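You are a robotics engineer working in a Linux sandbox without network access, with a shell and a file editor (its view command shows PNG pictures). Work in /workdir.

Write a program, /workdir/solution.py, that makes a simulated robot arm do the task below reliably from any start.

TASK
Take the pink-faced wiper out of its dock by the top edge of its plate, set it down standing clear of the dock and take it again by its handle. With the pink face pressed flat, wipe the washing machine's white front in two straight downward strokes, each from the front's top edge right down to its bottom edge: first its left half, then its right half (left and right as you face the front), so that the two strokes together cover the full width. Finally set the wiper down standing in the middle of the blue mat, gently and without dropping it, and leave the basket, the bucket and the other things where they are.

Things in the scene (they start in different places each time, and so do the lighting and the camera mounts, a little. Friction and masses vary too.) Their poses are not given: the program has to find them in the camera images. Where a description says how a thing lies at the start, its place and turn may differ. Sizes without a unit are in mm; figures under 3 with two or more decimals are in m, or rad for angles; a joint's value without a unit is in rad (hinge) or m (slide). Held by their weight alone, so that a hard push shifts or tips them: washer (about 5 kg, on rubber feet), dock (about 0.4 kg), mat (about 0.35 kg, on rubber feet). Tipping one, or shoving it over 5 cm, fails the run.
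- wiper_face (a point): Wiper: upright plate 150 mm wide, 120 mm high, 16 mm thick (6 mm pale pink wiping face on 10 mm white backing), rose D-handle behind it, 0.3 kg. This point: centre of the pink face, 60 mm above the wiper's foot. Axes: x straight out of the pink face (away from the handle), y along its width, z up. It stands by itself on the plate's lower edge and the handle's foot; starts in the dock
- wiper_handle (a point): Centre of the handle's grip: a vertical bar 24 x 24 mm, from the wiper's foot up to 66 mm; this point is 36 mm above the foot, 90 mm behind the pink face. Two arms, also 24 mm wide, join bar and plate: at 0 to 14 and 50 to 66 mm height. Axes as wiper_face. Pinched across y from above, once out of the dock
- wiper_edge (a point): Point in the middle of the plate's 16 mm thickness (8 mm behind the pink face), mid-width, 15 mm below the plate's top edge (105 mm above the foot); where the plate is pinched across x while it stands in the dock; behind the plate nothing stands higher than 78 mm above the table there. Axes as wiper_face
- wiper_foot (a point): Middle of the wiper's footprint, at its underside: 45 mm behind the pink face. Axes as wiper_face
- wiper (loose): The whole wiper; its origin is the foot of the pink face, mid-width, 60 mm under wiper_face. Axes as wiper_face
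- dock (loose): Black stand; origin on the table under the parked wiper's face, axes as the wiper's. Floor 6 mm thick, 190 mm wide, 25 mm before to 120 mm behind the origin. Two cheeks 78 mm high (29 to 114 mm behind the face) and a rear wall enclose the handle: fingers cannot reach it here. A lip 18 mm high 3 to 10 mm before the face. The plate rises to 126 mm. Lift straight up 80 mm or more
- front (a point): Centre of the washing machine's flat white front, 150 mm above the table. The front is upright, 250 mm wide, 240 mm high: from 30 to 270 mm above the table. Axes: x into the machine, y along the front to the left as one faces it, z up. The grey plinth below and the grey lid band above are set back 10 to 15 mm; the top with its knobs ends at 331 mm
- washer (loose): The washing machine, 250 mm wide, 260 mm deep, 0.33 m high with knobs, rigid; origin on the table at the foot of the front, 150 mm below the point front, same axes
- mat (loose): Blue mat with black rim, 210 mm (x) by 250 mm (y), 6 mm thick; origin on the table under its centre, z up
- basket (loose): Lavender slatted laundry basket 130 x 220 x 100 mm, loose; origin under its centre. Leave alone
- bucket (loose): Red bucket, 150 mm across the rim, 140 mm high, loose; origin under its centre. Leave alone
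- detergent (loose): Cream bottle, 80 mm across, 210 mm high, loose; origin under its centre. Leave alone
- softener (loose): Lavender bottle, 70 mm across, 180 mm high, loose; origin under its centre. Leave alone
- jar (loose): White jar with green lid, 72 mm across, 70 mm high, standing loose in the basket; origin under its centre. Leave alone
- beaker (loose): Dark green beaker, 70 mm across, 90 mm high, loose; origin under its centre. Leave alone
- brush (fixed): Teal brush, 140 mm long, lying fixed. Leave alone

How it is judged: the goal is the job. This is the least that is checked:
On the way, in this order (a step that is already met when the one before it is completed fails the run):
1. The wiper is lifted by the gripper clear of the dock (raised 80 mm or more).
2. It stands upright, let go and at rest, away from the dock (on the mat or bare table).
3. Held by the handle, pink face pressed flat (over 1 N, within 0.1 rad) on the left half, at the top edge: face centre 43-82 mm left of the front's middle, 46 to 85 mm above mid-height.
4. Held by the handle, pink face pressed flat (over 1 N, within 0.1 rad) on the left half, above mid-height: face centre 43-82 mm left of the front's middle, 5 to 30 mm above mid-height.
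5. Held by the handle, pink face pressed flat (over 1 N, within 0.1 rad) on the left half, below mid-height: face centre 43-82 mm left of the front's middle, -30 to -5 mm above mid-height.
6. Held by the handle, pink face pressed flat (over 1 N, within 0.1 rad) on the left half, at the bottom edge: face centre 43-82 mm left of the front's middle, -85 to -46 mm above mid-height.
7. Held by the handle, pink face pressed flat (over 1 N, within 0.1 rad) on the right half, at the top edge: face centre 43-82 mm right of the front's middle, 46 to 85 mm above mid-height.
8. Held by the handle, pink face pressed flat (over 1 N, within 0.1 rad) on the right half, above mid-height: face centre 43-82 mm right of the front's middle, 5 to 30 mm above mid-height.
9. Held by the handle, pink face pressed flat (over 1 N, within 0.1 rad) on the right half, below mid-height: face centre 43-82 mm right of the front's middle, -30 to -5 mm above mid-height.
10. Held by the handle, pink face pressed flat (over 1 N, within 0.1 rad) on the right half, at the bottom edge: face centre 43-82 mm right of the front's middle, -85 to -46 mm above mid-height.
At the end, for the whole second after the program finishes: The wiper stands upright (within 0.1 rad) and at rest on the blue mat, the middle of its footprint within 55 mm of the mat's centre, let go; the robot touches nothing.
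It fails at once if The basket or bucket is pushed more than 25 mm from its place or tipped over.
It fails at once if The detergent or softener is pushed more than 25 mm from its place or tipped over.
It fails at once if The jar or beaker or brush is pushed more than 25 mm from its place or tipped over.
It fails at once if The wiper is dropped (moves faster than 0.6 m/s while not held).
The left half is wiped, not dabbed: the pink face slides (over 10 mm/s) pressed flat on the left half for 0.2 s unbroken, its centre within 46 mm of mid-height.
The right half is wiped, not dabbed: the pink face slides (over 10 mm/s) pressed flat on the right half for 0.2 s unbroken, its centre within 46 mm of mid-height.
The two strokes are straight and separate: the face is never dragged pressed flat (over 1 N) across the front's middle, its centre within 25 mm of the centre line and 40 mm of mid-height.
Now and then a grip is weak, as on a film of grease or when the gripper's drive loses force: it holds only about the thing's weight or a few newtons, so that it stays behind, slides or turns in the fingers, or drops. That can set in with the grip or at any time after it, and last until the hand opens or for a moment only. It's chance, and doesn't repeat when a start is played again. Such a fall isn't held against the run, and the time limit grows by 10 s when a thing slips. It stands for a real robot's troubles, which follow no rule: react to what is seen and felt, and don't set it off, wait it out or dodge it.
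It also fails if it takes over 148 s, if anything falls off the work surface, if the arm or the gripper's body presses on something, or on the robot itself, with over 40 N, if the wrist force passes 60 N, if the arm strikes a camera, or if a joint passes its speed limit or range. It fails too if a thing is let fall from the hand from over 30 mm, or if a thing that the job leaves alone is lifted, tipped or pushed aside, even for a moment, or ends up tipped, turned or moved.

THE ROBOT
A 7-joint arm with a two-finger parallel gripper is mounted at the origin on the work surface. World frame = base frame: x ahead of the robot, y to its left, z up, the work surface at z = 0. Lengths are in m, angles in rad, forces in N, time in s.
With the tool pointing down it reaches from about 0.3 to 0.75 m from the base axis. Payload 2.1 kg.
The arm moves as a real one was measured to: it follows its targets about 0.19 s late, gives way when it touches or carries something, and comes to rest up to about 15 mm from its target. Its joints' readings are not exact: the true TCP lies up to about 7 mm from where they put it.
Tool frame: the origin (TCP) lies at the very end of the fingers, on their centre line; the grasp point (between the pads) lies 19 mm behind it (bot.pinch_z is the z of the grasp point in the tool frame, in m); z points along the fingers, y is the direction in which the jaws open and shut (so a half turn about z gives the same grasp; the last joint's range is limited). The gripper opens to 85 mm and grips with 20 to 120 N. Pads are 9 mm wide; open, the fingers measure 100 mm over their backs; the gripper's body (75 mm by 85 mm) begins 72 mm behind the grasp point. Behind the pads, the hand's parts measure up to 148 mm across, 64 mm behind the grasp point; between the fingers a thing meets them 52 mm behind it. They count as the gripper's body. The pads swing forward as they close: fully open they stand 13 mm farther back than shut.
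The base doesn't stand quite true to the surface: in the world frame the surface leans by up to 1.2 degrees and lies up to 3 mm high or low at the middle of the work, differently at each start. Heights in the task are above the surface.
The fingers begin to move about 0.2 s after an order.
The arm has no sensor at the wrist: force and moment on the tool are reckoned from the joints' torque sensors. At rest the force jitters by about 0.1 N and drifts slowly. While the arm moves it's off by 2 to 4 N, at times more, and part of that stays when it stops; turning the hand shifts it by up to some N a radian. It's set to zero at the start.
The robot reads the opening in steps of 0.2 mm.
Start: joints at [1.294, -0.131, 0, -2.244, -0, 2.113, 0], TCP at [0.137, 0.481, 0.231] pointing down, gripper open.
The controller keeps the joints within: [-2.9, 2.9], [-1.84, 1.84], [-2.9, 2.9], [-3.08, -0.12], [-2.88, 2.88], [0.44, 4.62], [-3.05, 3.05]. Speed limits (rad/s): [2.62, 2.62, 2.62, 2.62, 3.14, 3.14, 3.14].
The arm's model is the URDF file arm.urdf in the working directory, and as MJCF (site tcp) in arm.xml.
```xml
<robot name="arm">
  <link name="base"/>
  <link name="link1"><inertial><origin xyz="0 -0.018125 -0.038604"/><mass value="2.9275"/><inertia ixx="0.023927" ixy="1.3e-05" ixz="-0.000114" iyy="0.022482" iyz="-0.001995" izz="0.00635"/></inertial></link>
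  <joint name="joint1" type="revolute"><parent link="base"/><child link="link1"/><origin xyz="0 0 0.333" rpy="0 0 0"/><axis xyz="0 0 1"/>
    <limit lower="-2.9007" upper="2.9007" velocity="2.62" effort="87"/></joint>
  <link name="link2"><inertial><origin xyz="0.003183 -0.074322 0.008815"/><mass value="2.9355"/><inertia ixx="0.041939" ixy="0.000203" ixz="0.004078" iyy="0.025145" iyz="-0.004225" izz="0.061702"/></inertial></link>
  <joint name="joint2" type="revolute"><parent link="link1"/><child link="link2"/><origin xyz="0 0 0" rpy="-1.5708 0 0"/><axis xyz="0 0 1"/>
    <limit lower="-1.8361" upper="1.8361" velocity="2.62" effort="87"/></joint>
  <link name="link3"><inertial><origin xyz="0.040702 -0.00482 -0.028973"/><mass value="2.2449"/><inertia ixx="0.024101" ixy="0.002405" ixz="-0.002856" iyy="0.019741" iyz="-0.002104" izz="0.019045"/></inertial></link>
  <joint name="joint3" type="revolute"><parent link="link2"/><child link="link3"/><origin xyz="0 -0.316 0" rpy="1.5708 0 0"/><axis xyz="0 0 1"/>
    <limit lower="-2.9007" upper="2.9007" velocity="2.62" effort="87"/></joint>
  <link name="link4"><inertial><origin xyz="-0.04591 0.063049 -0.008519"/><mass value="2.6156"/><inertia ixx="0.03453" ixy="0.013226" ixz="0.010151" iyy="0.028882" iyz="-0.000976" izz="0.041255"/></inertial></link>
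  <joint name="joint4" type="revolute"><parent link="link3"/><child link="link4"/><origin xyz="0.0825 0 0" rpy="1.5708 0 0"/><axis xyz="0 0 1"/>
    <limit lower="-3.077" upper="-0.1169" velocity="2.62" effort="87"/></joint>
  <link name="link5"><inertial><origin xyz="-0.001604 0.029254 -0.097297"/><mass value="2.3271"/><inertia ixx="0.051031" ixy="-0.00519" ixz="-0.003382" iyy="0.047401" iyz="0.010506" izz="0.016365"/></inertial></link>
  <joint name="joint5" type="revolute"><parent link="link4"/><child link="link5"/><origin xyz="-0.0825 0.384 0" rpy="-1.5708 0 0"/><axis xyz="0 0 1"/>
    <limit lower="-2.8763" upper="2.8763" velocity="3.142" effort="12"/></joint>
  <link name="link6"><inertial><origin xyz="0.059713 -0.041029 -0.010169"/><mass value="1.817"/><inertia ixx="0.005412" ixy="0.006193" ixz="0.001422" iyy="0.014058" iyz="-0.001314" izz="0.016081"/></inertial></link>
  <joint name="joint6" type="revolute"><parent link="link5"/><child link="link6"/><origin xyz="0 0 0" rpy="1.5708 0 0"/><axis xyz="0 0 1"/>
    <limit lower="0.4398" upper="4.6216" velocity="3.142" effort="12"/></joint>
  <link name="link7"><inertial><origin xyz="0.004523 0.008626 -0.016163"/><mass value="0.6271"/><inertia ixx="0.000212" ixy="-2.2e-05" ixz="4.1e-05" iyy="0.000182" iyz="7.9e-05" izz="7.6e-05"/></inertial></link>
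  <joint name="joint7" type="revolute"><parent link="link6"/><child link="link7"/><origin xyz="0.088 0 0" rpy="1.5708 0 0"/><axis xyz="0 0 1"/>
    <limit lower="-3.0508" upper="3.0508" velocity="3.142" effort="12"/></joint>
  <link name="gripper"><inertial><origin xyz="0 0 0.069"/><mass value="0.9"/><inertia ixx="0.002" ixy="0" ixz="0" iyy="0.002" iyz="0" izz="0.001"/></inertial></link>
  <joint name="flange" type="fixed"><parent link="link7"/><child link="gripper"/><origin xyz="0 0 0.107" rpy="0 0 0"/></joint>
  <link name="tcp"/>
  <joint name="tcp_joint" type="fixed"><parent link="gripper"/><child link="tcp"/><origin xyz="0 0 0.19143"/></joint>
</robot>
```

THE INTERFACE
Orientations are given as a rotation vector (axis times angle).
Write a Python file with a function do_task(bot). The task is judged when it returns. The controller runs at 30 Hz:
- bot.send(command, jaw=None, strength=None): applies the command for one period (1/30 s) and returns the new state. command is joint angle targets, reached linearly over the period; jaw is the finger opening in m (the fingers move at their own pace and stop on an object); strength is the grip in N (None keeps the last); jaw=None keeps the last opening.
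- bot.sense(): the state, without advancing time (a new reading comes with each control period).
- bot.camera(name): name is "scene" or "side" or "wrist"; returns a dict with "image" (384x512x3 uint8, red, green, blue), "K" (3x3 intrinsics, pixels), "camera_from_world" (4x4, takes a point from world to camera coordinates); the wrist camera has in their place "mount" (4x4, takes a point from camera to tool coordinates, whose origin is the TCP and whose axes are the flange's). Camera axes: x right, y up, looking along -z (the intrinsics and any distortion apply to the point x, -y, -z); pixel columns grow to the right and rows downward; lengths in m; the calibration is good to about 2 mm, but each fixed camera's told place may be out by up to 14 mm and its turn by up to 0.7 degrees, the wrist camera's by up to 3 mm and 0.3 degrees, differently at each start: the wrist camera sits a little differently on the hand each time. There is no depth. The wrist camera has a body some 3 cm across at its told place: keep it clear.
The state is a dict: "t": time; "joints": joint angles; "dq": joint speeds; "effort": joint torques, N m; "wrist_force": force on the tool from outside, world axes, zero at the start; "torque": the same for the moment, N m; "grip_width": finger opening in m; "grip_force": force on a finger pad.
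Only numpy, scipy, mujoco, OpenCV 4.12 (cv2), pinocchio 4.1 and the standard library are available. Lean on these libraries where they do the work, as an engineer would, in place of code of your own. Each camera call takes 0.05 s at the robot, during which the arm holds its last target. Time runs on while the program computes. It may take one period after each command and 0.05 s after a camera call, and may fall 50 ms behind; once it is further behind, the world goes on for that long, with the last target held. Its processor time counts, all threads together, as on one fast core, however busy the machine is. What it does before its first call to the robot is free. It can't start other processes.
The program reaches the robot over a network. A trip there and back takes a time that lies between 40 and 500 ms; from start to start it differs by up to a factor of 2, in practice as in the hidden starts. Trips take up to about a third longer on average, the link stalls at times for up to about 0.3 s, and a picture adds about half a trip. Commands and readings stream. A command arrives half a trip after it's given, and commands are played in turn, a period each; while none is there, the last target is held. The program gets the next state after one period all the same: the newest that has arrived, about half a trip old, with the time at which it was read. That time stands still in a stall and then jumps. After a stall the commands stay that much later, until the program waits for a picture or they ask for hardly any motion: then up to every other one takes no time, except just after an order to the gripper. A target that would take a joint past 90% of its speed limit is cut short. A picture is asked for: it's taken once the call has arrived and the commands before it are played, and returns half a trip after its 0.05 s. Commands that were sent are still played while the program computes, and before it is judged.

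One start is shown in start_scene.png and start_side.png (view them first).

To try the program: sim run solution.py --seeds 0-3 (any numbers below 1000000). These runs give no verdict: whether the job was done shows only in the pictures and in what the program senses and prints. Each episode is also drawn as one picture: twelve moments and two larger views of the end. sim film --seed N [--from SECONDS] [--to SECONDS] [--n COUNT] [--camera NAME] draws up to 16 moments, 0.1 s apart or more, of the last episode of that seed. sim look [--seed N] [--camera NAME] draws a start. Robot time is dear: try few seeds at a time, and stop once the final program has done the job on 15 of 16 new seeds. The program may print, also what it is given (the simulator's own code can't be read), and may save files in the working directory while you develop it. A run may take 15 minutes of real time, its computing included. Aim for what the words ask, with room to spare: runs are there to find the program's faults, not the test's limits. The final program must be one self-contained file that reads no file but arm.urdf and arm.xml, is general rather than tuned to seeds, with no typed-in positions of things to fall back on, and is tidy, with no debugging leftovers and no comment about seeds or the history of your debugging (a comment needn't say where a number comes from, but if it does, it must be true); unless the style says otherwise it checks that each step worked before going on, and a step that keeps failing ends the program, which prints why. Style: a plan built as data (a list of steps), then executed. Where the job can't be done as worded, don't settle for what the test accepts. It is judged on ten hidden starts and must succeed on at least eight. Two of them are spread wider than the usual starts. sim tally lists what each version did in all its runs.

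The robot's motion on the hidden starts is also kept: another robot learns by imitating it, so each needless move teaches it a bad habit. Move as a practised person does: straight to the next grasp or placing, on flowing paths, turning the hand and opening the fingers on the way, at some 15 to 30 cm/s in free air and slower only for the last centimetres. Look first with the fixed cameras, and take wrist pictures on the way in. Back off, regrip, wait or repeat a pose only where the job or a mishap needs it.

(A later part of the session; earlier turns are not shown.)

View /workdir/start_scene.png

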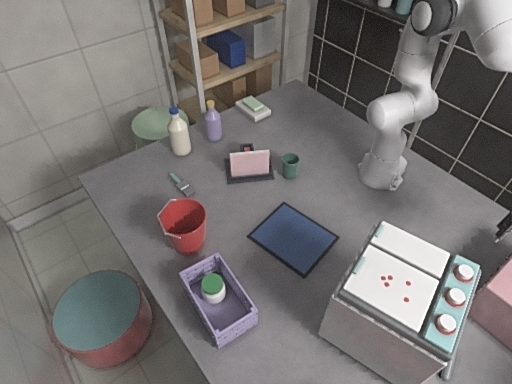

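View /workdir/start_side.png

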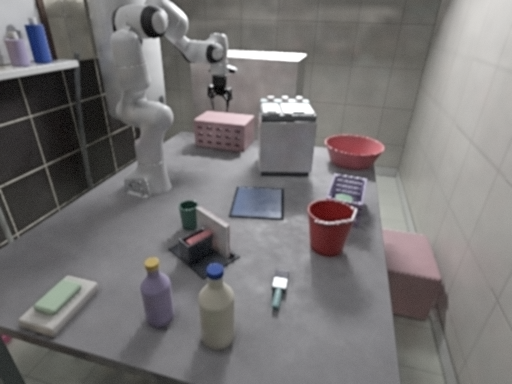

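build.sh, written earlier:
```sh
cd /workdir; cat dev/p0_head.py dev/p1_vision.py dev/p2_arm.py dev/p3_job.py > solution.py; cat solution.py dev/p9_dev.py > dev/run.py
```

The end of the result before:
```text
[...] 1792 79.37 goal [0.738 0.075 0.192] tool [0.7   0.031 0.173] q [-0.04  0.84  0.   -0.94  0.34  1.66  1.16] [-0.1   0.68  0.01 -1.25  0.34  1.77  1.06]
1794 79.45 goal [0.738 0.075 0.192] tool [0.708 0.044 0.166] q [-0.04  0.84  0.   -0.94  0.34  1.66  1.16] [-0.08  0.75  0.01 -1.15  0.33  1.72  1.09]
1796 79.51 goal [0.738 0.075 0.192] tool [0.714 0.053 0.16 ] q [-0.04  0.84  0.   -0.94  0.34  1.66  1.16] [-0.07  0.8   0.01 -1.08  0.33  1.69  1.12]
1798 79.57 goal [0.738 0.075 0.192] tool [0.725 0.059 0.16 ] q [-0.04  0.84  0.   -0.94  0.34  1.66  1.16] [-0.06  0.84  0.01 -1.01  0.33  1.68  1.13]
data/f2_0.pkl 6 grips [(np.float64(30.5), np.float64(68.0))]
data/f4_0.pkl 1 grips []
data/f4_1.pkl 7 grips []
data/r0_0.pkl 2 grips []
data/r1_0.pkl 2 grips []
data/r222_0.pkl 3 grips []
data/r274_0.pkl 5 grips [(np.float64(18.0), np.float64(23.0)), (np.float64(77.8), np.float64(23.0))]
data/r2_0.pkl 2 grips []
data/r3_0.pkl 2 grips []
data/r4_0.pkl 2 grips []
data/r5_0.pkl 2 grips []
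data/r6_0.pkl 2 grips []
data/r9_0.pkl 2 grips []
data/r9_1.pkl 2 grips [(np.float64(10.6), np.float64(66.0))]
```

```bash
cd /workdir && python3 - <<'E'
import sys; sys.path.insert(0,'dev'); from lib import *
L=load('r274_0'); tk=L['ticks']; cuts=[p[3] for p in L['pics']]
for a,b in ((45.8,46.7),(62.4,63.3),(79,79.7)):
  for i,k in enumerate(tk):
    t=k['s']['t']
    if a<t<b and i%3==0: print(i,'%.2f'%t,'goal',k['goal'][:3,3].round(3),'tool',KIN.forward(k['s']['joints'])[:3,3].round(3),'cmd',k['cmd'][[1,3]].round(3),np.round(k['s']['dq'],2)[[1,3]])
  print([c for c in cuts])
print(np.array([k['cmd'][[1,3,5]] for k in tk[1772:1796]]).T.round(3))
E
```

```text
996 45.85 goal [0.709 0.036 0.179] tool [ 0.609 -0.032  0.147] cmd [ 0.892 -0.873] [0.29 0.81]
999 45.94 goal [0.727 0.05  0.183] tool [ 0.627 -0.02   0.158] cmd [ 0.924 -0.793] [0.44 0.94]
1002 46.03 goal [0.736 0.061 0.186] tool [ 0.646 -0.007  0.165] cmd [ 0.868 -0.852] [0.55 1.04]
1005 46.15 goal [0.738 0.069 0.19 ] tool [0.672 0.009 0.172] cmd [ 0.824 -0.942] [0.68 1.19]
1008 46.25 goal [0.737 0.072 0.191] tool [0.693 0.024 0.174] cmd [ 0.807 -0.981] [0.79 1.28]
1011 46.34 goal [0.737 0.073 0.192] tool [0.704 0.039 0.169] cmd [ 0.797 -0.999] [0.86 1.23]
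1014 46.43 goal [0.737 0.073 0.192] tool [0.715 0.051 0.162] cmd [ 0.795 -1.001] [0.78 1.21]
1017 46.54 goal [0.737 0.073 0.192] tool [0.733 0.063 0.167] cmd [ 0.794 -1.001] [0.26 0.77]
[0, 0, 123, 246, 372, 471, 624, 776, 786, 814, 906, 1018, 1170, 1180, 1208, 1298, 1410, 1561, 1571, 1599, 1689, 1800, 1952]
1389 62.42 goal [0.717 0.041 0.18 ] tool [ 0.613 -0.032  0.147] cmd [ 0.92  -0.817] [0.3  0.81]
1392 62.53 goal [0.731 0.055 0.184] tool [ 0.636 -0.016  0.16 ] cmd [ 0.919 -0.79 ] [0.48 0.98]
1395 62.63 goal [0.738 0.065 0.188] tool [ 0.657 -0.002  0.168] cmd [ 0.848 -0.879] [0.6  1.09]
1398 62.73 goal [0.738 0.071 0.191] tool [0.679 0.013 0.173] cmd [ 0.818 -0.953] [0.71 1.24]
1401 62.80 goal [0.737 0.073 0.192] tool [0.692 0.023 0.174] cmd [ 0.809 -0.979] [0.78 1.28]
1404 62.93 goal [0.737 0.074 0.192] tool [0.708 0.044 0.166] cmd [ 0.801 -0.99 ] [0.86 1.2 ]
1407 63.02 goal [0.737 0.074 0.192] tool [0.721 0.056 0.161] cmd [ 0.799 -0.992] [0.67 1.19]
[0, 0, 123, 246, 372, 471, 624, 776, 786, 814, 906, 1018, 1170, 1180, 1208, 1298, 1410, 1561, 1571, 1599, 1689, 1800, 1952]
1782 79.04 goal [0.732 0.056 0.184] tool [ 0.635 -0.018  0.159] cmd [ 0.923 -0.782] [0.46 0.96]
1785 79.14 goal [0.738 0.066 0.188] tool [ 0.656 -0.004  0.167] cmd [ 0.851 -0.874] [0.58 1.07]
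1788 79.25 goal [0.739 0.072 0.191] tool [0.679 0.013 0.173] cmd [ 0.821 -0.949] [0.7  1.23]
1791 79.34 goal [0.738 0.075 0.192] tool [0.696 0.027 0.174] cmd [ 0.812 -0.973] [0.8  1.27]
1794 79.45 goal [0.738 0.075 0.192] tool [0.708 0.044 0.166] cmd [ 0.806 -0.983] [0.87 1.2 ]
1797 79.54 goal [0.738 0.075 0.192] tool [0.72  0.057 0.159] cmd [ 0.804 -0.984] [0.7 1.2]
[0, 0, 123, 246, 372, 471, 624, 776, 786, 814, 906, 1018, 1170, 1180, 1208, 1298, 1410, 1561, 1571, 1599, 1689, 1800, 1952]
[[ 0.72   0.75   0.782  0.817  0.85   0.882  0.908  0.927  0.936  0.935  0.923  0.901  0.874  0.851  0.839  0.83   0.821  0.817  0.816  0.812  0.807  0.807  0.806  0.805]
 [-1.189 -1.135 -1.079 -1.018 -0.956 -0.897 -0.845 -0.804 -0.779 -0.771 -0.782 -0.805 -0.837 -0.874 -0.908 -0.93  -0.949 -0.959 -0.966 -0.973 -0.983 -0.982 -0.983 -0.983]
 [ 1.742  1.724  1.706  1.686  1.665  1.644  1.624  1.607  1.594  1.586  1.584  1.585  1.59   1.6    1.612  1.62   1.632  1.645  1.656  1.665  1.672  1.674  1.675  1.675]]
```

```bash
cd /workdir && python3 - <<'E'
import sys; sys.path.insert(0,'dev'); from ed import *
sub('dev/p2_arm.py',[("TURN_RATE = 1.2\n","TURN_RATE, JOINT_RATE = 1.2, 0.8\n")])
sub('dev/p3_job.py',[
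('''HANDLE_GRIP = handle_grip(0.38, 0.045)
''','''HANDLE_GRIP = handle_grip(0.38, 0.045)
# Gripped at the bar's top, the fingers' knuckles stay above the basket's rim.
HIGH_HANDLE_GRIP = handle_grip(0.38, 0.064)
'''),
('''        arcs = [[via(0.33, 0)''','''        def paced(poses):
            """Legs at full speed, or slower where the shoulder or elbow would have to rush."""
            legs, here, q = [], A, qa
            for T in poses:
                before, q = q, KINEMATICS.solve(T, q, 6)
                seconds = np.abs(q - before)[:4].max() / JOINT_RATE + 1e-6
                legs.append((T, min(FAST, (norm((T - here)[:3, 3]) + 1e-4) / seconds)))
                here = T
            return legs

        arcs = [[via(0.33, 0)'''),
("            legs = [(T, FAST) for T in arc]\n","            legs = paced(arc)\n"),
('''LEFT, RIGHT = 1, -1
''','''LEFT, RIGHT = 1, -1
WIPED = {LEFT: "left wiped", RIGHT: "right wiped"}
'''),
('''STANDOFF = 0.017
''','''STANDOFF = 0.017
# Slips in the fingers, in rad: one that spoils a stroke, and one that calls for a new grip.
SMALL_SLIP, LARGE_SLIP = 0.06, 0.15
'''),
('''        self.done = set()
''','''        self.done, self.given_up = set(), set()
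'''),
('''        """The face's centre in the washer's frame, and the force with which it presses."""
        washer = self.world[WASHER]
        return np.append(apply(inverse(washer) @ self.wiper, FACE),
                         (self.unloaded - self.arm.force) @ washer[:3, 0])
''','''        """The face's centre and the force that it exerts, in the washer's frame."""
        washer = self.world[WASHER]
        return np.append(apply(inverse(washer) @ self.wiper, FACE),
                         (self.unloaded - self.arm.force) @ washer[:3, :3])
'''),
('''        """Measure how the wiper sits in the hand; return whether it is seen not to have moved."""''',
'''        """Measure how the wiper sits in the hand; return its slip (12 mm count as 0.1 rad)."""'''),
('''        if quality < 0.45:
            return False
''','''        if quality < 0.45:
            return np.inf
'''),
("        return norm(slip[:3]) < 0.007 and abs(slip[4]) < 0.05\n","        return max(norm(slip[:3]) / 0.12, abs(slip[4]))\n"),
('''        _, y, z, force = np.transpose(readings)
        end = np.argmax(z < 0.090) + 1
''','''        _, y, z, force, _, upward = np.transpose(readings)
        end = np.argmax(z < 0.090) + 1
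        if end == 1 and upward.min() < -12:
            self.give_up(milestone)
            return
'''),
('''    def stands(self):''','''    def give_up(self, milestone):
        print(f"not {milestone}: a thing that must be left alone is in the way of the stroke")
        self.given_up.add(milestone)
        self.done.add(milestone)

    def stands(self):'''),
('''        steady = self.look_at_grip()
''','''        spoilt = self.look_at_grip() > SMALL_SLIP and self.stroke
'''),
("        if (self.stroke and not steady) or norm(","        if spoilt or norm("),
('''    def carry_to_mat(self''','''    def take_handle(self):
        gap = min(self.best_stroke(side, inverse(HANDLE_GRIP.tool))[2] for side in WIPED)
        self.take([HANDLE_GRIP if gap > -0.003 else HIGH_HANDLE_GRIP])

    def carry_to_mat(self'''),
('"parked", Job.take, ([HANDLE_GRIP],)),','"parked", Job.take_handle),'),
('Job.wipe, (LEFT, "left wiped")','Job.wipe, (LEFT,)'),('Job.wipe, (RIGHT, "right wiped")','Job.wipe, (RIGHT,)'),
('''    def wipe(self, side, milestone):''','''    def wipe(self, side):'''),
("        offset, height = self.stroke_on(side)\n","        offset, height, _ = self.best_stroke(side, self.in_hand)\n"),
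("self.stroke = (milestone, [self.face_reading()])","self.stroke = (WIPED[side], [self.face_reading()])"),
('''        self.leave = (ways_off[self.first_clear(ways_off)], NEAR)
''','''        k, _ = self.first_clear([T @ self.in_hand for T in ways_off], self.in_hand)
        self.leave = (ways_off[k], NEAR)
'''),
('''        if {"left wiped", "right wiped"} <= self.done''','''        if self.done.issuperset(WIPED.values())'''),
('''    print("Done: both halves are wiped and the wiper stands on the mat.")''','''    if job.given_up:
        print("The wiper stands on the mat, but the front is not wholly wiped.")
    else:
        print("Done: both halves are wiped and the wiper stands on the mat.")'''),
])
between('dev/p3_job.py','    def first_clear','    def wipe(','''    def first_clear(self, wipers, in_hand):
        """Index and clearance of the first wiper pose that keeps clear, else of the clearest."""
        spheres = np.vstack([placed_spheres(inverse(in_hand), SHUT_HAND), wiper_spheres(np.eye(4))])
        gaps = Room(self.world).gaps([placed_spheres(T, spheres) for T in wipers])[:, 2:].min(1)
        k = np.argmax(np.minimum(gaps, 0.015))
        return k, gaps[k]

    def best_stroke(self, side, in_hand):
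        """Offset, last height and clearance of the fullest stroke for which there is room."""
        ends = np.array([(0, side * offset, bottom) for offset, bottom in STROKES])
        k, gap = self.first_clear([self.world[WASHER] @ pose(end - FACE) for end in ends], in_hand)
        return *ends[k, 1:], gap

    def line_up(self, side):
        """Bring the face before the top of a half, and check the grip there."""
        offset, _, gap = self.best_stroke(side, self.in_hand)
        if gap < -0.016:  # more than the spheres' padding
            self.give_up(WIPED[side])
            return
        self.go(self.on_front(offset, STROKE_TOP, STANDOFF),
                self.on_front(offset, STROKE_TOP - 0.008, STANDOFF + 0.016))
        if self.look_at_grip() > (SMALL_SLIP if self.stroke else LARGE_SLIP):
            raise Failure("the wiper moved in the fingers")
        if self.stroke:
            self.confirm_stroke()

''')
sub('dev/mock.py',[("j.wiper=arm.tool@j.in_hand; return True","j.wiper=arm.tool@j.in_hand; return 0")])
E
sh dev/build.sh; awk 'length>100' solution.py
cat > dev/t20.py <<'E'
# nominal plan, kinematically, on the start pictures (optionally with layouts stretched)
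from lib import *
D=pickle.load(open(f'data/two{sys.argv[1]}.pkl','rb')); grow=float(sys.argv[2]); rng=np.random.default_rng(1)
class FB:
    def sense(s): return dict(joints=np.array([1.294,-.131,0,-2.244,0,2.113,0]),t=0)
MID=dict(zip((WASHER,MAT,DOCK),((.52,.19,1.7),(.525,-.06,None),(.49,-.37,1.17))))
for s,d in D.items():
    th=dict(zip([WASHER,MAT,DOCK]+CLUTTER,d['th']))
    for b,(x,y,h) in MID.items():
        T=th[b]; th[b]=nudged(T,grow*(T[:3,3]-[x,y,0])*[1,1,0],(0 if h is None else grow*(heading(T)-h))*Z)
    class W:
        clutter=[b for b in CLUTTER[:3] if th[b] is not None]
        def __getitem__(s,b): return th[b]
        def table(s): return np.eye(4)
    j=Job(FB()); j.world=W(); j.wiper=th[DOCK]@DOCK_SEAT; j.done={'surveyed'}; arm=j.arm; clock=[0]; worst={}; top=[0]; cur=[None]; room=Room(j.world)
    if grow and (room.gaps([np.c_[apply(th[MAT],MAT.edge),0*MAT.edge[:,0]]])[0][1:].min()<0 or room.gaps([np.c_[apply(th[DOCK],DOCK.edge),0*DOCK.edge[:,0]]])[0][3:].min()<0 or room.gaps([np.c_[apply(th[WASHER],WASHER.edge),0*WASHER.edge[:,0]]])[0][3:].min()<0): continue
    def move(legs,blend=.5,until=None,at_end=None):
        p=Path(arm.goal,legs,blend); clock[0]+=p.duration
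        for u in np.arange(0,p.duration+.1,.1):
            q=KIN.solve(p(u),arm.q,3); top[0]=max(top[0],np.abs(q-arm.q)[:4].max()*10); arm.q=q
            assert KIN.reaches(p(u),q),'unreached in '+cur[0]
            sp=np.vstack([placed_spheres(p(u),SHUT_HAND if j.grip else OPEN_HAND),forearm_spheres(q)]); g=room.gaps([sp])[0]
            if j.grip: g[3:]=np.minimum(g[3:],room.gaps([wiper_spheres(p(u)@j.in_hand)])[0][3:])
            k=1+g[1:].argmin(); worst[g[k]]=(cur[0][:18],int(k))
        arm.goal=p(p.duration); arm.state=dict(arm.state,joints=arm.q)
    arm.move=move
    def hold(sec,until=None): arm.state=dict(arm.state,grip_force=100,grip_width=.02); return True
    arm.hold=hold; j.look_at_wiper=lambda:None; j.face_reading=lambda:np.zeros(6); j.confirm_stroke=lambda:setattr(j,'stroke',None)
    def lg(): j.wiper=arm.tool@j.in_hand; return 0
    j.look_at_grip=lg
    def sd(j):
        move([(j.place@inverse(j.in_hand),.03)]); j.wiper=j.place; dd=.05 if j.grip.width<.02 else .065; j.done.add('undocked'); j.forget_grip(); j.leave=(arm.goal@pose(-dd*Z),NEAR)
    out='ok'; import io,contextlib
    try:
      with contextlib.redirect_stdout(io.StringIO()):
        for st in PLAN:
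            cur[0]=st.name
            if st.milestone not in j.done: (sd if st.skill is Job.set_down else st.skill)(j,*st.arguments)
            if j.grip is HIGH_HANDLE_GRIP: out='ok-high'
    except (Failure,AssertionError) as e: out='FAIL '+cur[0]+': '+str(e)
    if j.given_up: out+=' GIVEN UP'
    print(s,'%.0f'%(1e3*min(worst,default=1)),'%.1f'%clock[0],'%.2f'%top[0],out,worst.get(min(worst,default=1)),'washer',th[WASHER][:2,3].round(2),'%.2f'%heading(th[WASHER]),'mat',th[MAT][:2,3].round(2),'dock',th[DOCK][:2,3].round(2),'%.2f'%heading(th[DOCK]),flush=True)
E
for g in 0 0.3; do for i in 0 1 2 3; do python3 dev/t20.py $i $g > /tmp/p$i.txt 2>&1 & done; wait; echo grow $g: $(cat /tmp/p?.txt | wc -l); cat /tmp/p?.txt | grep -v ' ok ('; echo; cat /tmp/p?.txt | grep ' ok (' | sort -k2 -n | head -8;  cat /tmp/p?.txt | sort -k4 -n | tail -2; cat /tmp/p?.txt | sort -k3 -n | tail -2; done
```

```text
grow 0: 104
103 -2 25.6 0.86 ok-high ('carry it over the ', 3) washer [0.62 0.08] 1.89 mat [ 0.57 -0.13] dock [ 0.4  -0.32] 1.37
222 -5 25.5 0.87 ok-high ('carry it over the ', 3) washer [0.57 0.12] 1.87 mat [ 0.53 -0.05] dock [ 0.39 -0.35] 1.21
274 22 20.4 0.78 ok-high GIVEN UP ('lift it out and ov', 2) washer [0.65 0.14] 1.84 mat [ 0.54 -0.04] dock [ 0.54 -0.26] 1.39

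271 1 26.7 0.86 ok ('carry it over the ', 3) washer [0.59 0.15] 1.58 mat [ 0.59 -0.12] dock [ 0.47 -0.44] 1.00
295 1 25.4 0.78 ok ('carry it over the ', 3) washer [0.56 0.17] 1.90 mat [ 0.45 -0.02] dock [ 0.57 -0.28] 1.48
240 3 26.4 0.87 ok ('carry it over the ', 3) washer [0.62 0.15] 1.64 mat [ 0.57 -0.15] dock [ 0.43 -0.36] 1.40
280 4 25.7 0.85 ok ('carry it over the ', 3) washer [0.57 0.22] 1.86 mat [ 0.54 -0.05] dock [ 0.46 -0.33] 0.98
282 4 25.6 0.79 ok ('carry it over the ', 3) washer [0.52 0.19] 1.79 mat [ 0.42 -0.  ] dock [ 0.55 -0.26] 1.19
220 7 24.9 0.78 ok ('carry it over the ', 3) washer [0.6  0.13] 1.90 mat [ 0.55 -0.05] dock [ 0.54 -0.28] 1.63
265 8 25.8 0.92 ok ('take the wiper by ', 4) washer [0.6  0.12] 1.82 mat [ 0.53 -0.08] dock [ 0.63 -0.3 ] 1.15
227 9 26.0 0.80 ok ('carry it over the ', 3) washer [0.57 0.17] 1.61 mat [ 0.49 -0.17] dock [ 0.51 -0.36] 1.60
218 22 26.2 0.95 ok ('lift it out and ov', 2) washer [0.52 0.23] 1.76 mat [0.6  0.02] dock [ 0.58 -0.41] 0.83
245 16 26.8 0.95 ok ('take the wiper by ', 4) washer [0.47 0.21] 1.51 mat [ 0.64 -0.07] dock [ 0.62 -0.36] 0.99
270 22 27.2 0.86 ok ('lift it out and ov', 2) washer [0.51 0.34] 1.58 mat [ 0.4  -0.11] dock [ 0.45 -0.42] 1.01
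290 22 27.3 0.84 ok ('lift it out and ov', 2) washer [0.4  0.14] 1.54 mat [ 0.61 -0.19] dock [ 0.54 -0.45] 0.94
grow 0.3: 91
103 22 20.3 0.87 ok-high GIVEN UP ('lift it out and ov', 2) washer [0.66 0.05] 1.95 mat [ 0.58 -0.15] dock [ 0.37 -0.31] 1.43
227 3 26.2 0.80 ok-high ('carry it over the ', 3) washer [0.59 0.17] 1.58 mat [ 0.48 -0.2 ] dock [ 0.52 -0.36] 1.73
271 -18 26.8 0.86 ok-high ('carry it over the ', 3) washer [0.62 0.14] 1.54 mat [ 0.61 -0.13] dock [ 0.46 -0.47] 0.95
291 22 17.6 0.81 FAIL wipe the left half: unreached in wipe the left half ('lift it out and ov', 2) washer [0.38 0.23] 1.39 mat [ 0.41 -0.07] dock [ 0.49 -0.36] 0.67
295 -7 25.7 0.80 ok-high ('carry it over the ', 3) washer [0.57 0.17] 1.96 mat [ 0.43 -0.01] dock [ 0.59 -0.25] 1.57
232 1000 0.0 0.00 FAIL take the wiper by its top edge: a pose is out of reach None washer [0.45 0.17] 1.54 mat [ 0.47 -0.08] dock [ 0.62 -0.3 ] 1.05
256 1 26.7 0.89 ok-high ('carry it over the ', 3) washer [0.62 0.17] 1.66 mat [ 0.56 -0.14] dock [ 0.36 -0.4 ] 1.74
280 -6 25.8 0.85 ok-high ('carry it over the ', 3) washer [0.58 0.23] 1.91 mat [ 0.55 -0.05] dock [ 0.45 -0.32] 0.92
245 1000 0.0 0.00 FAIL take the wiper by its top edge: a pose is out of reach None washer [0.45 0.22] 1.46 mat [ 0.67 -0.08] dock [ 0.66 -0.35] 0.93
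261 2 17.8 0.82 FAIL wipe the left half: unreached in wipe the left half ('lift it out and ov', 4) washer [0.36 0.26] 1.50 mat [ 0.56 -0.05] dock [ 0.63 -0.24] 1.50
265 1000 0.0 0.00 FAIL take the wiper by its top edge: a pose is out of reach None washer [0.62 0.09] 1.86 mat [ 0.53 -0.08] dock [ 0.68 -0.28] 1.14
258 22 18.2 0.84 FAIL wipe the left half: unreached in wipe the left half ('lift it out and ov', 2) washer [0.36 0.12] 1.47 mat [ 0.66 -0.13] dock [ 0.47 -0.28] 1.26
290 22 19.1 0.96 FAIL wipe the left half: unreached in wipe the left half ('lift it out and ov', 2) washer [0.36 0.13] 1.49 mat [ 0.63 -0.23] dock [ 0.56 -0.47] 0.87

240 -11 26.5 0.87 ok ('carry it over the ', 3) washer [0.65 0.14] 1.63 mat [ 0.58 -0.18] dock [ 0.41 -0.36] 1.47
231 -10 29.6 0.89 ok ('take the wiper by ', 4) washer [0.44 0.26] 1.64 mat [ 0.43 -0.08] dock [ 0.65 -0.33] 0.76
200 0 25.9 0.77 ok ('lift it out and ov', 4) washer [0.43 0.34] 1.51 mat [0.56 0.02] dock [ 0.62 -0.23] 1.08
209 0 25.7 0.92 ok ('lift it out and ov', 4) washer [0.53 0.27] 1.40 mat [0.47 0.01] dock [ 0.65 -0.25] 1.48
210 0 25.0 0.79 ok ('lift it out and ov', 4) washer [0.55 0.08] 1.83 mat [ 0.57 -0.09] dock [ 0.62 -0.27] 1.19
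229 0 26.0 0.94 ok ('lift it out and ov', 4) washer [0.65 0.11] 1.54 mat [ 0.49 -0.04] dock [ 0.64 -0.3 ] 1.00
282 1 25.7 0.79 ok ('carry it over the ', 3) washer [0.52 0.2 ] 1.82 mat [0.39 0.02] dock [ 0.57 -0.23] 1.19
289 3 26.6 0.89 ok ('carry it over the ', 3) washer [0.57 0.16] 1.51 mat [ 0.42 -0.05] dock [ 0.39 -0.41] 0.66
218 22 26.5 1.00 ok ('lift it out and ov', 2) washer [0.52 0.24] 1.78 mat [0.62 0.05] dock [ 0.6  -0.42] 0.73
263 17 26.9 1.13 ok ('take the wiper by ', 1) washer [0.35 0.2 ] 1.73 mat [ 0.45 -0.05] dock [ 0.32 -0.33] 1.05
270 22 27.7 0.87 ok ('lift it out and ov', 2) washer [0.51 0.39] 1.54 mat [ 0.37 -0.12] dock [ 0.44 -0.44] 0.96
231 -10 29.6 0.89 ok ('take the wiper by ', 4) washer [0.44 0.26] 1.64 mat [ 0.43 -0.08] dock [ 0.65 -0.33] 0.76
```

```bash
cd /workdir && cat > /tmp/d.py <<'E'
import sys; sys.path.insert(0,'/workdir/dev'); from lib import *
D={}
for i in range(4): D.update(pickle.load(open(f'data/two{i}.pkl','rb')))
names=['washer','mat','dock','basket','bucket','beaker']; B=[WASHER,MAT,DOCK,BASKET]+VESSELS[:2]
def outline(b):
    if b in VESSELS: a=np.linspace(0,6.28,40); return np.c_[np.cos(a),np.sin(a),0*a]*b.radius
    return b.edge*[1,1,0]
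for i in range(6):
  for j in range(i):
    g=sorted(norm(apply(d['th'][i],outline(B[i]))[:,None,:2]-apply(d['th'][j],outline(B[j]))[None,:,:2]).min() for d in D.values())
    if g[0]<.06: print(names[i],names[j],(np.array(g[:10])*1e3).round())
print(sorted([tuple((apply(inverse(d['th'][2]),d['th'][4][:3,3])[:2]*1e3).round().tolist()) for d in D.values()],key=lambda p:np.hypot(*p))[:8])
for k in range(6):
    P=np.array([[*d['th'][k][:2,3],heading(d['th'][k])] for d in D.values()]); print(names[k],np.percentile(P,[0,5,95,100],axis=0).T.round(2).tolist())
ih=inverse(HANDLE_GRIP.tool)
for x,y,h in ((.38,.23,1.39),(.36,.26,1.5),(.36,.12,1.47),(.39,.1,1.45),(.39,.2,1.45),(.35,.1,1.9)):
    W=pose([x,y,0],h*Z); q=KIN.posture(W@pose([0,.0625,.221]-FACE)@inverse(ih))
    for z in np.linspace(.221,.079,10): T=W@pose([0,.0625,z]-FACE)@inverse(ih); q=KIN.solve(T,q,4)
    print(x,y,h,T[:3,3].round(3),q.round(2),difference(KIN.forward(q),T))
E
python3 /tmp/d.py
```

```text
mat washer [13. 14. 17. 17. 19. 20. 20. 20. 21. 23.]
dock mat [32. 33. 36. 37. 38. 39. 39. 39. 39. 39.]
basket washer [32. 33. 35. 36. 36. 36. 38. 39. 39. 48.]
basket mat [28. 30. 32. 32. 32. 33. 34. 34. 35. 36.]
bucket mat [ 7.  9.  9. 10. 11. 13. 13. 14. 16. 18.]
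bucket dock [1. 1. 2. 3. 3. 3. 4. 6. 7. 9.]
bucket basket [44. 47. 50. 51. 51. 53. 53. 55. 57. 58.]
beaker mat [29. 34. 35. 35. 36. 38. 40. 42. 42. 42.]
beaker dock [23. 28. 29. 30. 32. 32. 32. 34. 37. 38.]
[(91.0, -72.0), (111.0, -62.0), (131.0, -29.0), (123.0, -83.0), (94.0, -116.0), (91.0, -123.0), (79.0, -141.0), (84.0, -139.0)]
washer [[0.39, 0.41, 0.62, 0.65], [0.08, 0.11, 0.3, 0.34], [1.41, 1.47, 1.9, 1.96]]
mat [[0.4, 0.43, 0.62, 0.65], [-0.2, -0.16, 0.04, 0.07], [-0.18, -0.13, 2.93, 3.07]]
dock [[0.36, 0.4, 0.61, 0.63], [-0.48, -0.43, -0.26, -0.22], [0.75, 0.78, 1.62, 1.7]]
basket [[0.7, 0.74, 0.85, 0.87], [-0.06, -0.03, 0.11, 0.14], [-0.2, -0.13, 2.91, 3.09]]
bucket [[0.68, 0.69, 0.82, 0.87], [-0.33, -0.31, -0.2, -0.17], [-0.0, -0.0, 0.0, 0.0]]
beaker [[0.23, 0.25, 0.34, 0.38], [-0.31, -0.3, -0.18, -0.09], [-0.0, -0.0, 0.0, 0.0]]
0.38 0.23 1.39 [0.304 0.16  0.047] [ 0.43 -0.24  0.   -2.98  1.06  2.8   1.16] [ 0.  0. -0.  0. -0. -0.]
0.36 0.26 1.5 [0.292 0.182 0.047] [ 0.49 -0.23  0.   -2.98  1.03  2.79  1.14] [-0.  0. -0.  0. -0. -0.]
0.36 0.12 1.47 [0.289 0.044 0.047] [-0.05 -0.33  0.   -3.    0.77  2.6   0.92] [ 0.0231 -0.0011  0.0128 -0.0018 -0.0385 -0.    ]
0.39 0.1 1.45 [0.318 0.025 0.047] [-0.11 -0.23 -0.   -2.95  0.75  2.59  0.89] [ 0.  0. -0. -0. -0. -0.]
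0.39 0.2 1.45 [0.318 0.125 0.047] [ 0.26 -0.22 -0.   -2.95  0.94  2.72  1.07] [-0.  0. -0.  0. -0. -0.]
0.35 0.1 1.9 [0.318 0.001 0.047] [-0.2  -0.13 -0.   -2.8   0.48  2.43  0.62] [-0.  0. -0. -0. -0. -0.]
```

```bash
cd /workdir && python3 - <<'E'
import sys; sys.path.insert(0,'dev'); from ed import *
sub('dev/p2_arm.py',[("[0.08, -0.08]","[0.05, -0.05]"),("[0.04, -0.04]","[0.03, -0.03]")])
sub('dev/p3_job.py',[
('''Grip = namedtuple("Grip", "tool width")  # the tool's pose in the wiper's frame; jaw width
''','''# The tool's pose in the wiper's frame, the jaws' width and how unwelcome the grip is.
Grip = namedtuple("Grip", "tool width cost", defaults=[0])
'''),
('''    return [Grip(grip.tool @ turn, grip.width) for grip in grips for turn in (np.eye(4), HALF_TURN)]
''','''    return [grip._replace(tool=grip.tool @ T) for grip in grips for T in (np.eye(4), HALF_TURN)]
'''),
('''EDGE_GRIPS = either_way([plate_grip(0, 0.105, 0)])
''','''# The middle of the top edge is best; further along it the fingers can avoid a close neighbour.
EDGE_GRIPS = either_way([plate_grip(y, 0.105, 0)._replace(cost=25 * abs(y))
                         for y in (0, -0.03, 0.03, -0.05, 0.05)])
'''),
("RESCUE_GRIPS = EDGE_GRIPS + either_way(","RESCUE_GRIPS = EDGE_GRIPS[:2] + either_way("),
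('''        grip = min(grips, key=lambda g: (room.cost(self.wiper @ g.tool),
                                         norm(difference(self.wiper @ g.tool, arm.goal)[3:])))
''','''        grip = min(grips, key=lambda g: (g.cost + room.cost(self.wiper @ g.tool),
                                         KINEMATICS.posture(self.wiper @ g.tool) is None))
'''),
("(0.02, 0.025), (0.014, 0.04)]","(0.018, 0.03), (0.008, 0.05)]"),
])
between('dev/p3_job.py','        ends = self.gaps([placed_spheres(T, spheres) for T in (A, B)], True)','    def arm_follows','''        first, last = [leave] if leave else [], [] if arrive is None else [(goal, 0.1)]
        ends = self.gaps([placed_spheres(T, spheres) for T in (A, B, arm.goal)], True)

        def follow(start, legs):
            path = Path(start, legs, blend)
            poses = np.array([path(t) for t in np.arange(0, path.duration, 0.1)])
            return poses, self.gaps([placed_spheres(T, spheres) for T in poses], True)

        for care, arc in itertools.product((1, 0.4), sorted(arcs, key=length)):
            legs = paced(arc)
            poses, gaps = follow(A, legs)
            # Where an end of the route lies close to a thing, the route may do so too.
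            needed = np.clip(0.8 * ends[:2].max(0), 0.015, 0.04)
            for end, T in zip(ends, (A, B)):
                away = norm(poses[:, :3, 3] - T[:3, 3])[:, None]
                needed = np.minimum(needed, 0.8 * end + 0.12 * away)
            needed = np.minimum(care * needed, 1.3 * needed) - 0.002
            if (gaps < needed).any():
                continue
            # Nor must the bend after the first leg cut close to the things left alone.
            closer = np.minimum(ends.min(0), 0.015) - follow(arm.goal, first + legs)[1].min(0)
            if closer[3:].max() < 0.002 / care ** 2 and self.arm_follows(poses, qa, care * 0.025):
                return first + legs + last, blend
        raise Failure("there is no clear way for the hand")

''')
E
sh dev/build.sh; awk 'length>100' solution.py;  cat > dev/nom.sh <<'E'
cd /workdir; for g in 0 0.25; do for i in 0 1 2 3; do python3 dev/t20.py $i $g > /tmp/p$i.txt 2>&1 & done; wait; echo grow $g: $(cat /tmp/p?.txt | wc -l); cat /tmp/p?.txt | grep -v ' ok ('; echo; cat /tmp/p?.txt | grep ' ok (' | sort -k2 -n | head -8; cat /tmp/p?.txt | sort -k3 -n | tail -2; done
E
sh dev/nom.sh
```

```text
grow 0: 104
103 -2 25.9 0.86 ok-high ('carry it over the ', 3) washer [0.62 0.08] 1.89 mat [ 0.57 -0.13] dock [ 0.4  -0.32] 1.37
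222 -5 25.6 0.87 ok-high ('carry it over the ', 3) washer [0.57 0.12] 1.87 mat [ 0.53 -0.05] dock [ 0.39 -0.35] 1.21
274 22 20.4 0.78 ok-high GIVEN UP ('lift it out and ov', 2) washer [0.65 0.14] 1.84 mat [ 0.54 -0.04] dock [ 0.54 -0.26] 1.39

295 1 25.5 0.78 ok ('carry it over the ', 3) washer [0.56 0.17] 1.90 mat [ 0.45 -0.02] dock [ 0.57 -0.28] 1.48
280 4 25.8 0.85 ok ('carry it over the ', 3) washer [0.57 0.22] 1.86 mat [ 0.54 -0.05] dock [ 0.46 -0.33] 0.98
282 4 25.8 0.79 ok ('carry it over the ', 3) washer [0.52 0.19] 1.79 mat [ 0.42 -0.  ] dock [ 0.55 -0.26] 1.19
240 5 26.3 0.87 ok ('carry it over the ', 3) washer [0.62 0.15] 1.64 mat [ 0.57 -0.15] dock [ 0.43 -0.36] 1.40
220 7 25.0 0.78 ok ('carry it over the ', 3) washer [0.6  0.13] 1.90 mat [ 0.55 -0.05] dock [ 0.54 -0.28] 1.63
227 9 26.1 0.80 ok ('carry it over the ', 3) washer [0.57 0.17] 1.61 mat [ 0.49 -0.17] dock [ 0.51 -0.36] 1.60
271 10 26.8 0.86 ok ('carry it over the ', 3) washer [0.59 0.15] 1.58 mat [ 0.59 -0.12] dock [ 0.47 -0.44] 1.00
265 13 25.7 0.83 ok ('carry it over the ', 3) washer [0.6  0.12] 1.82 mat [ 0.53 -0.08] dock [ 0.63 -0.3 ] 1.15
270 22 27.2 0.86 ok ('lift it out and ov', 2) washer [0.51 0.34] 1.58 mat [ 0.4  -0.11] dock [ 0.45 -0.42] 1.01
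290 22 27.3 0.84 ok ('lift it out and ov', 2) washer [0.4  0.14] 1.54 mat [ 0.61 -0.19] dock [ 0.54 -0.45] 0.94
grow 0.25: 98
103 22 20.3 0.87 ok-high GIVEN UP ('lift it out and ov', 2) washer [0.65 0.05] 1.94 mat [ 0.58 -0.15] dock [ 0.38 -0.31] 1.42
227 5 26.2 0.80 ok-high ('carry it over the ', 3) washer [0.59 0.17] 1.59 mat [ 0.48 -0.19] dock [ 0.52 -0.36] 1.71
271 -12 26.8 0.86 ok-high ('carry it over the ', 3) washer [0.61 0.14] 1.55 mat [ 0.61 -0.13] dock [ 0.46 -0.46] 0.95
295 -5 25.7 0.78 ok-high ('carry it over the ', 3) washer [0.57 0.17] 1.95 mat [ 0.43 -0.01] dock [ 0.59 -0.26] 1.56
220 -8 25.1 0.79 ok-high ('carry it over the ', 3) washer [0.62 0.12] 1.95 mat [ 0.55 -0.05] dock [ 0.55 -0.25] 1.74
240 5 21.3 0.87 FAIL carry it over the mat: there is no clear way for the hand ('wipe the right hal', 3) washer [0.64 0.14] 1.63 mat [ 0.58 -0.17] dock [ 0.41 -0.36] 1.46
280 -3 25.9 0.85 ok-high ('carry it over the ', 3) washer [0.58 0.23] 1.90 mat [ 0.55 -0.05] dock [ 0.45 -0.32] 0.93
265 0 21.1 0.82 FAIL carry it over the mat: there is no clear way for the hand ('lift it out and ov', 4) washer [0.61 0.1 ] 1.85 mat [ 0.53 -0.08] dock [ 0.67 -0.28] 1.14
222 -12 25.5 0.88 ok-high ('carry it over the ', 3) washer [0.59 0.1 ] 1.91 mat [ 0.53 -0.05] dock [ 0.37 -0.34] 1.22

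231 -9 26.8 0.91 ok ('take the wiper by ', 4) washer [0.44 0.26] 1.64 mat [ 0.43 -0.08] dock [ 0.64 -0.33] 0.77
256 -1 26.5 0.89 ok ('carry it over the ', 3) washer [0.61 0.17] 1.66 mat [ 0.56 -0.14] dock [ 0.36 -0.4 ] 1.72
200 0 25.8 0.76 ok ('lift it out and ov', 4) washer [0.43 0.34] 1.52 mat [0.56 0.01] dock [ 0.62 -0.23] 1.08
209 0 25.7 0.90 ok ('lift it out and ov', 4) washer [0.53 0.27] 1.41 mat [0.47 0.01] dock [ 0.65 -0.26] 1.47
229 0 25.8 0.84 ok ('lift it out and ov', 4) washer [0.65 0.12] 1.55 mat [ 0.49 -0.04] dock [ 0.64 -0.3 ] 1.01
282 1 25.7 0.79 ok ('carry it over the ', 3) washer [0.52 0.19] 1.81 mat [0.39 0.01] dock [ 0.57 -0.24] 1.19
210 2 25.2 0.81 ok ('lift it out and ov', 4) washer [0.55 0.09] 1.82 mat [ 0.57 -0.09] dock [ 0.62 -0.27] 1.19
283 2 25.6 0.89 ok ('carry it over the ', 3) washer [0.64 0.11] 1.40 mat [ 0.49 -0.06] dock [ 0.37 -0.38] 1.04
270 22 27.7 0.87 ok ('lift it out and ov', 2) washer [0.51 0.38] 1.55 mat [ 0.37 -0.12] dock [ 0.44 -0.44] 0.97
290 22 28.1 0.91 ok ('lift it out and ov', 2) washer [0.37 0.13] 1.50 mat [ 0.63 -0.23] dock [ 0.56 -0.46] 0.88
```

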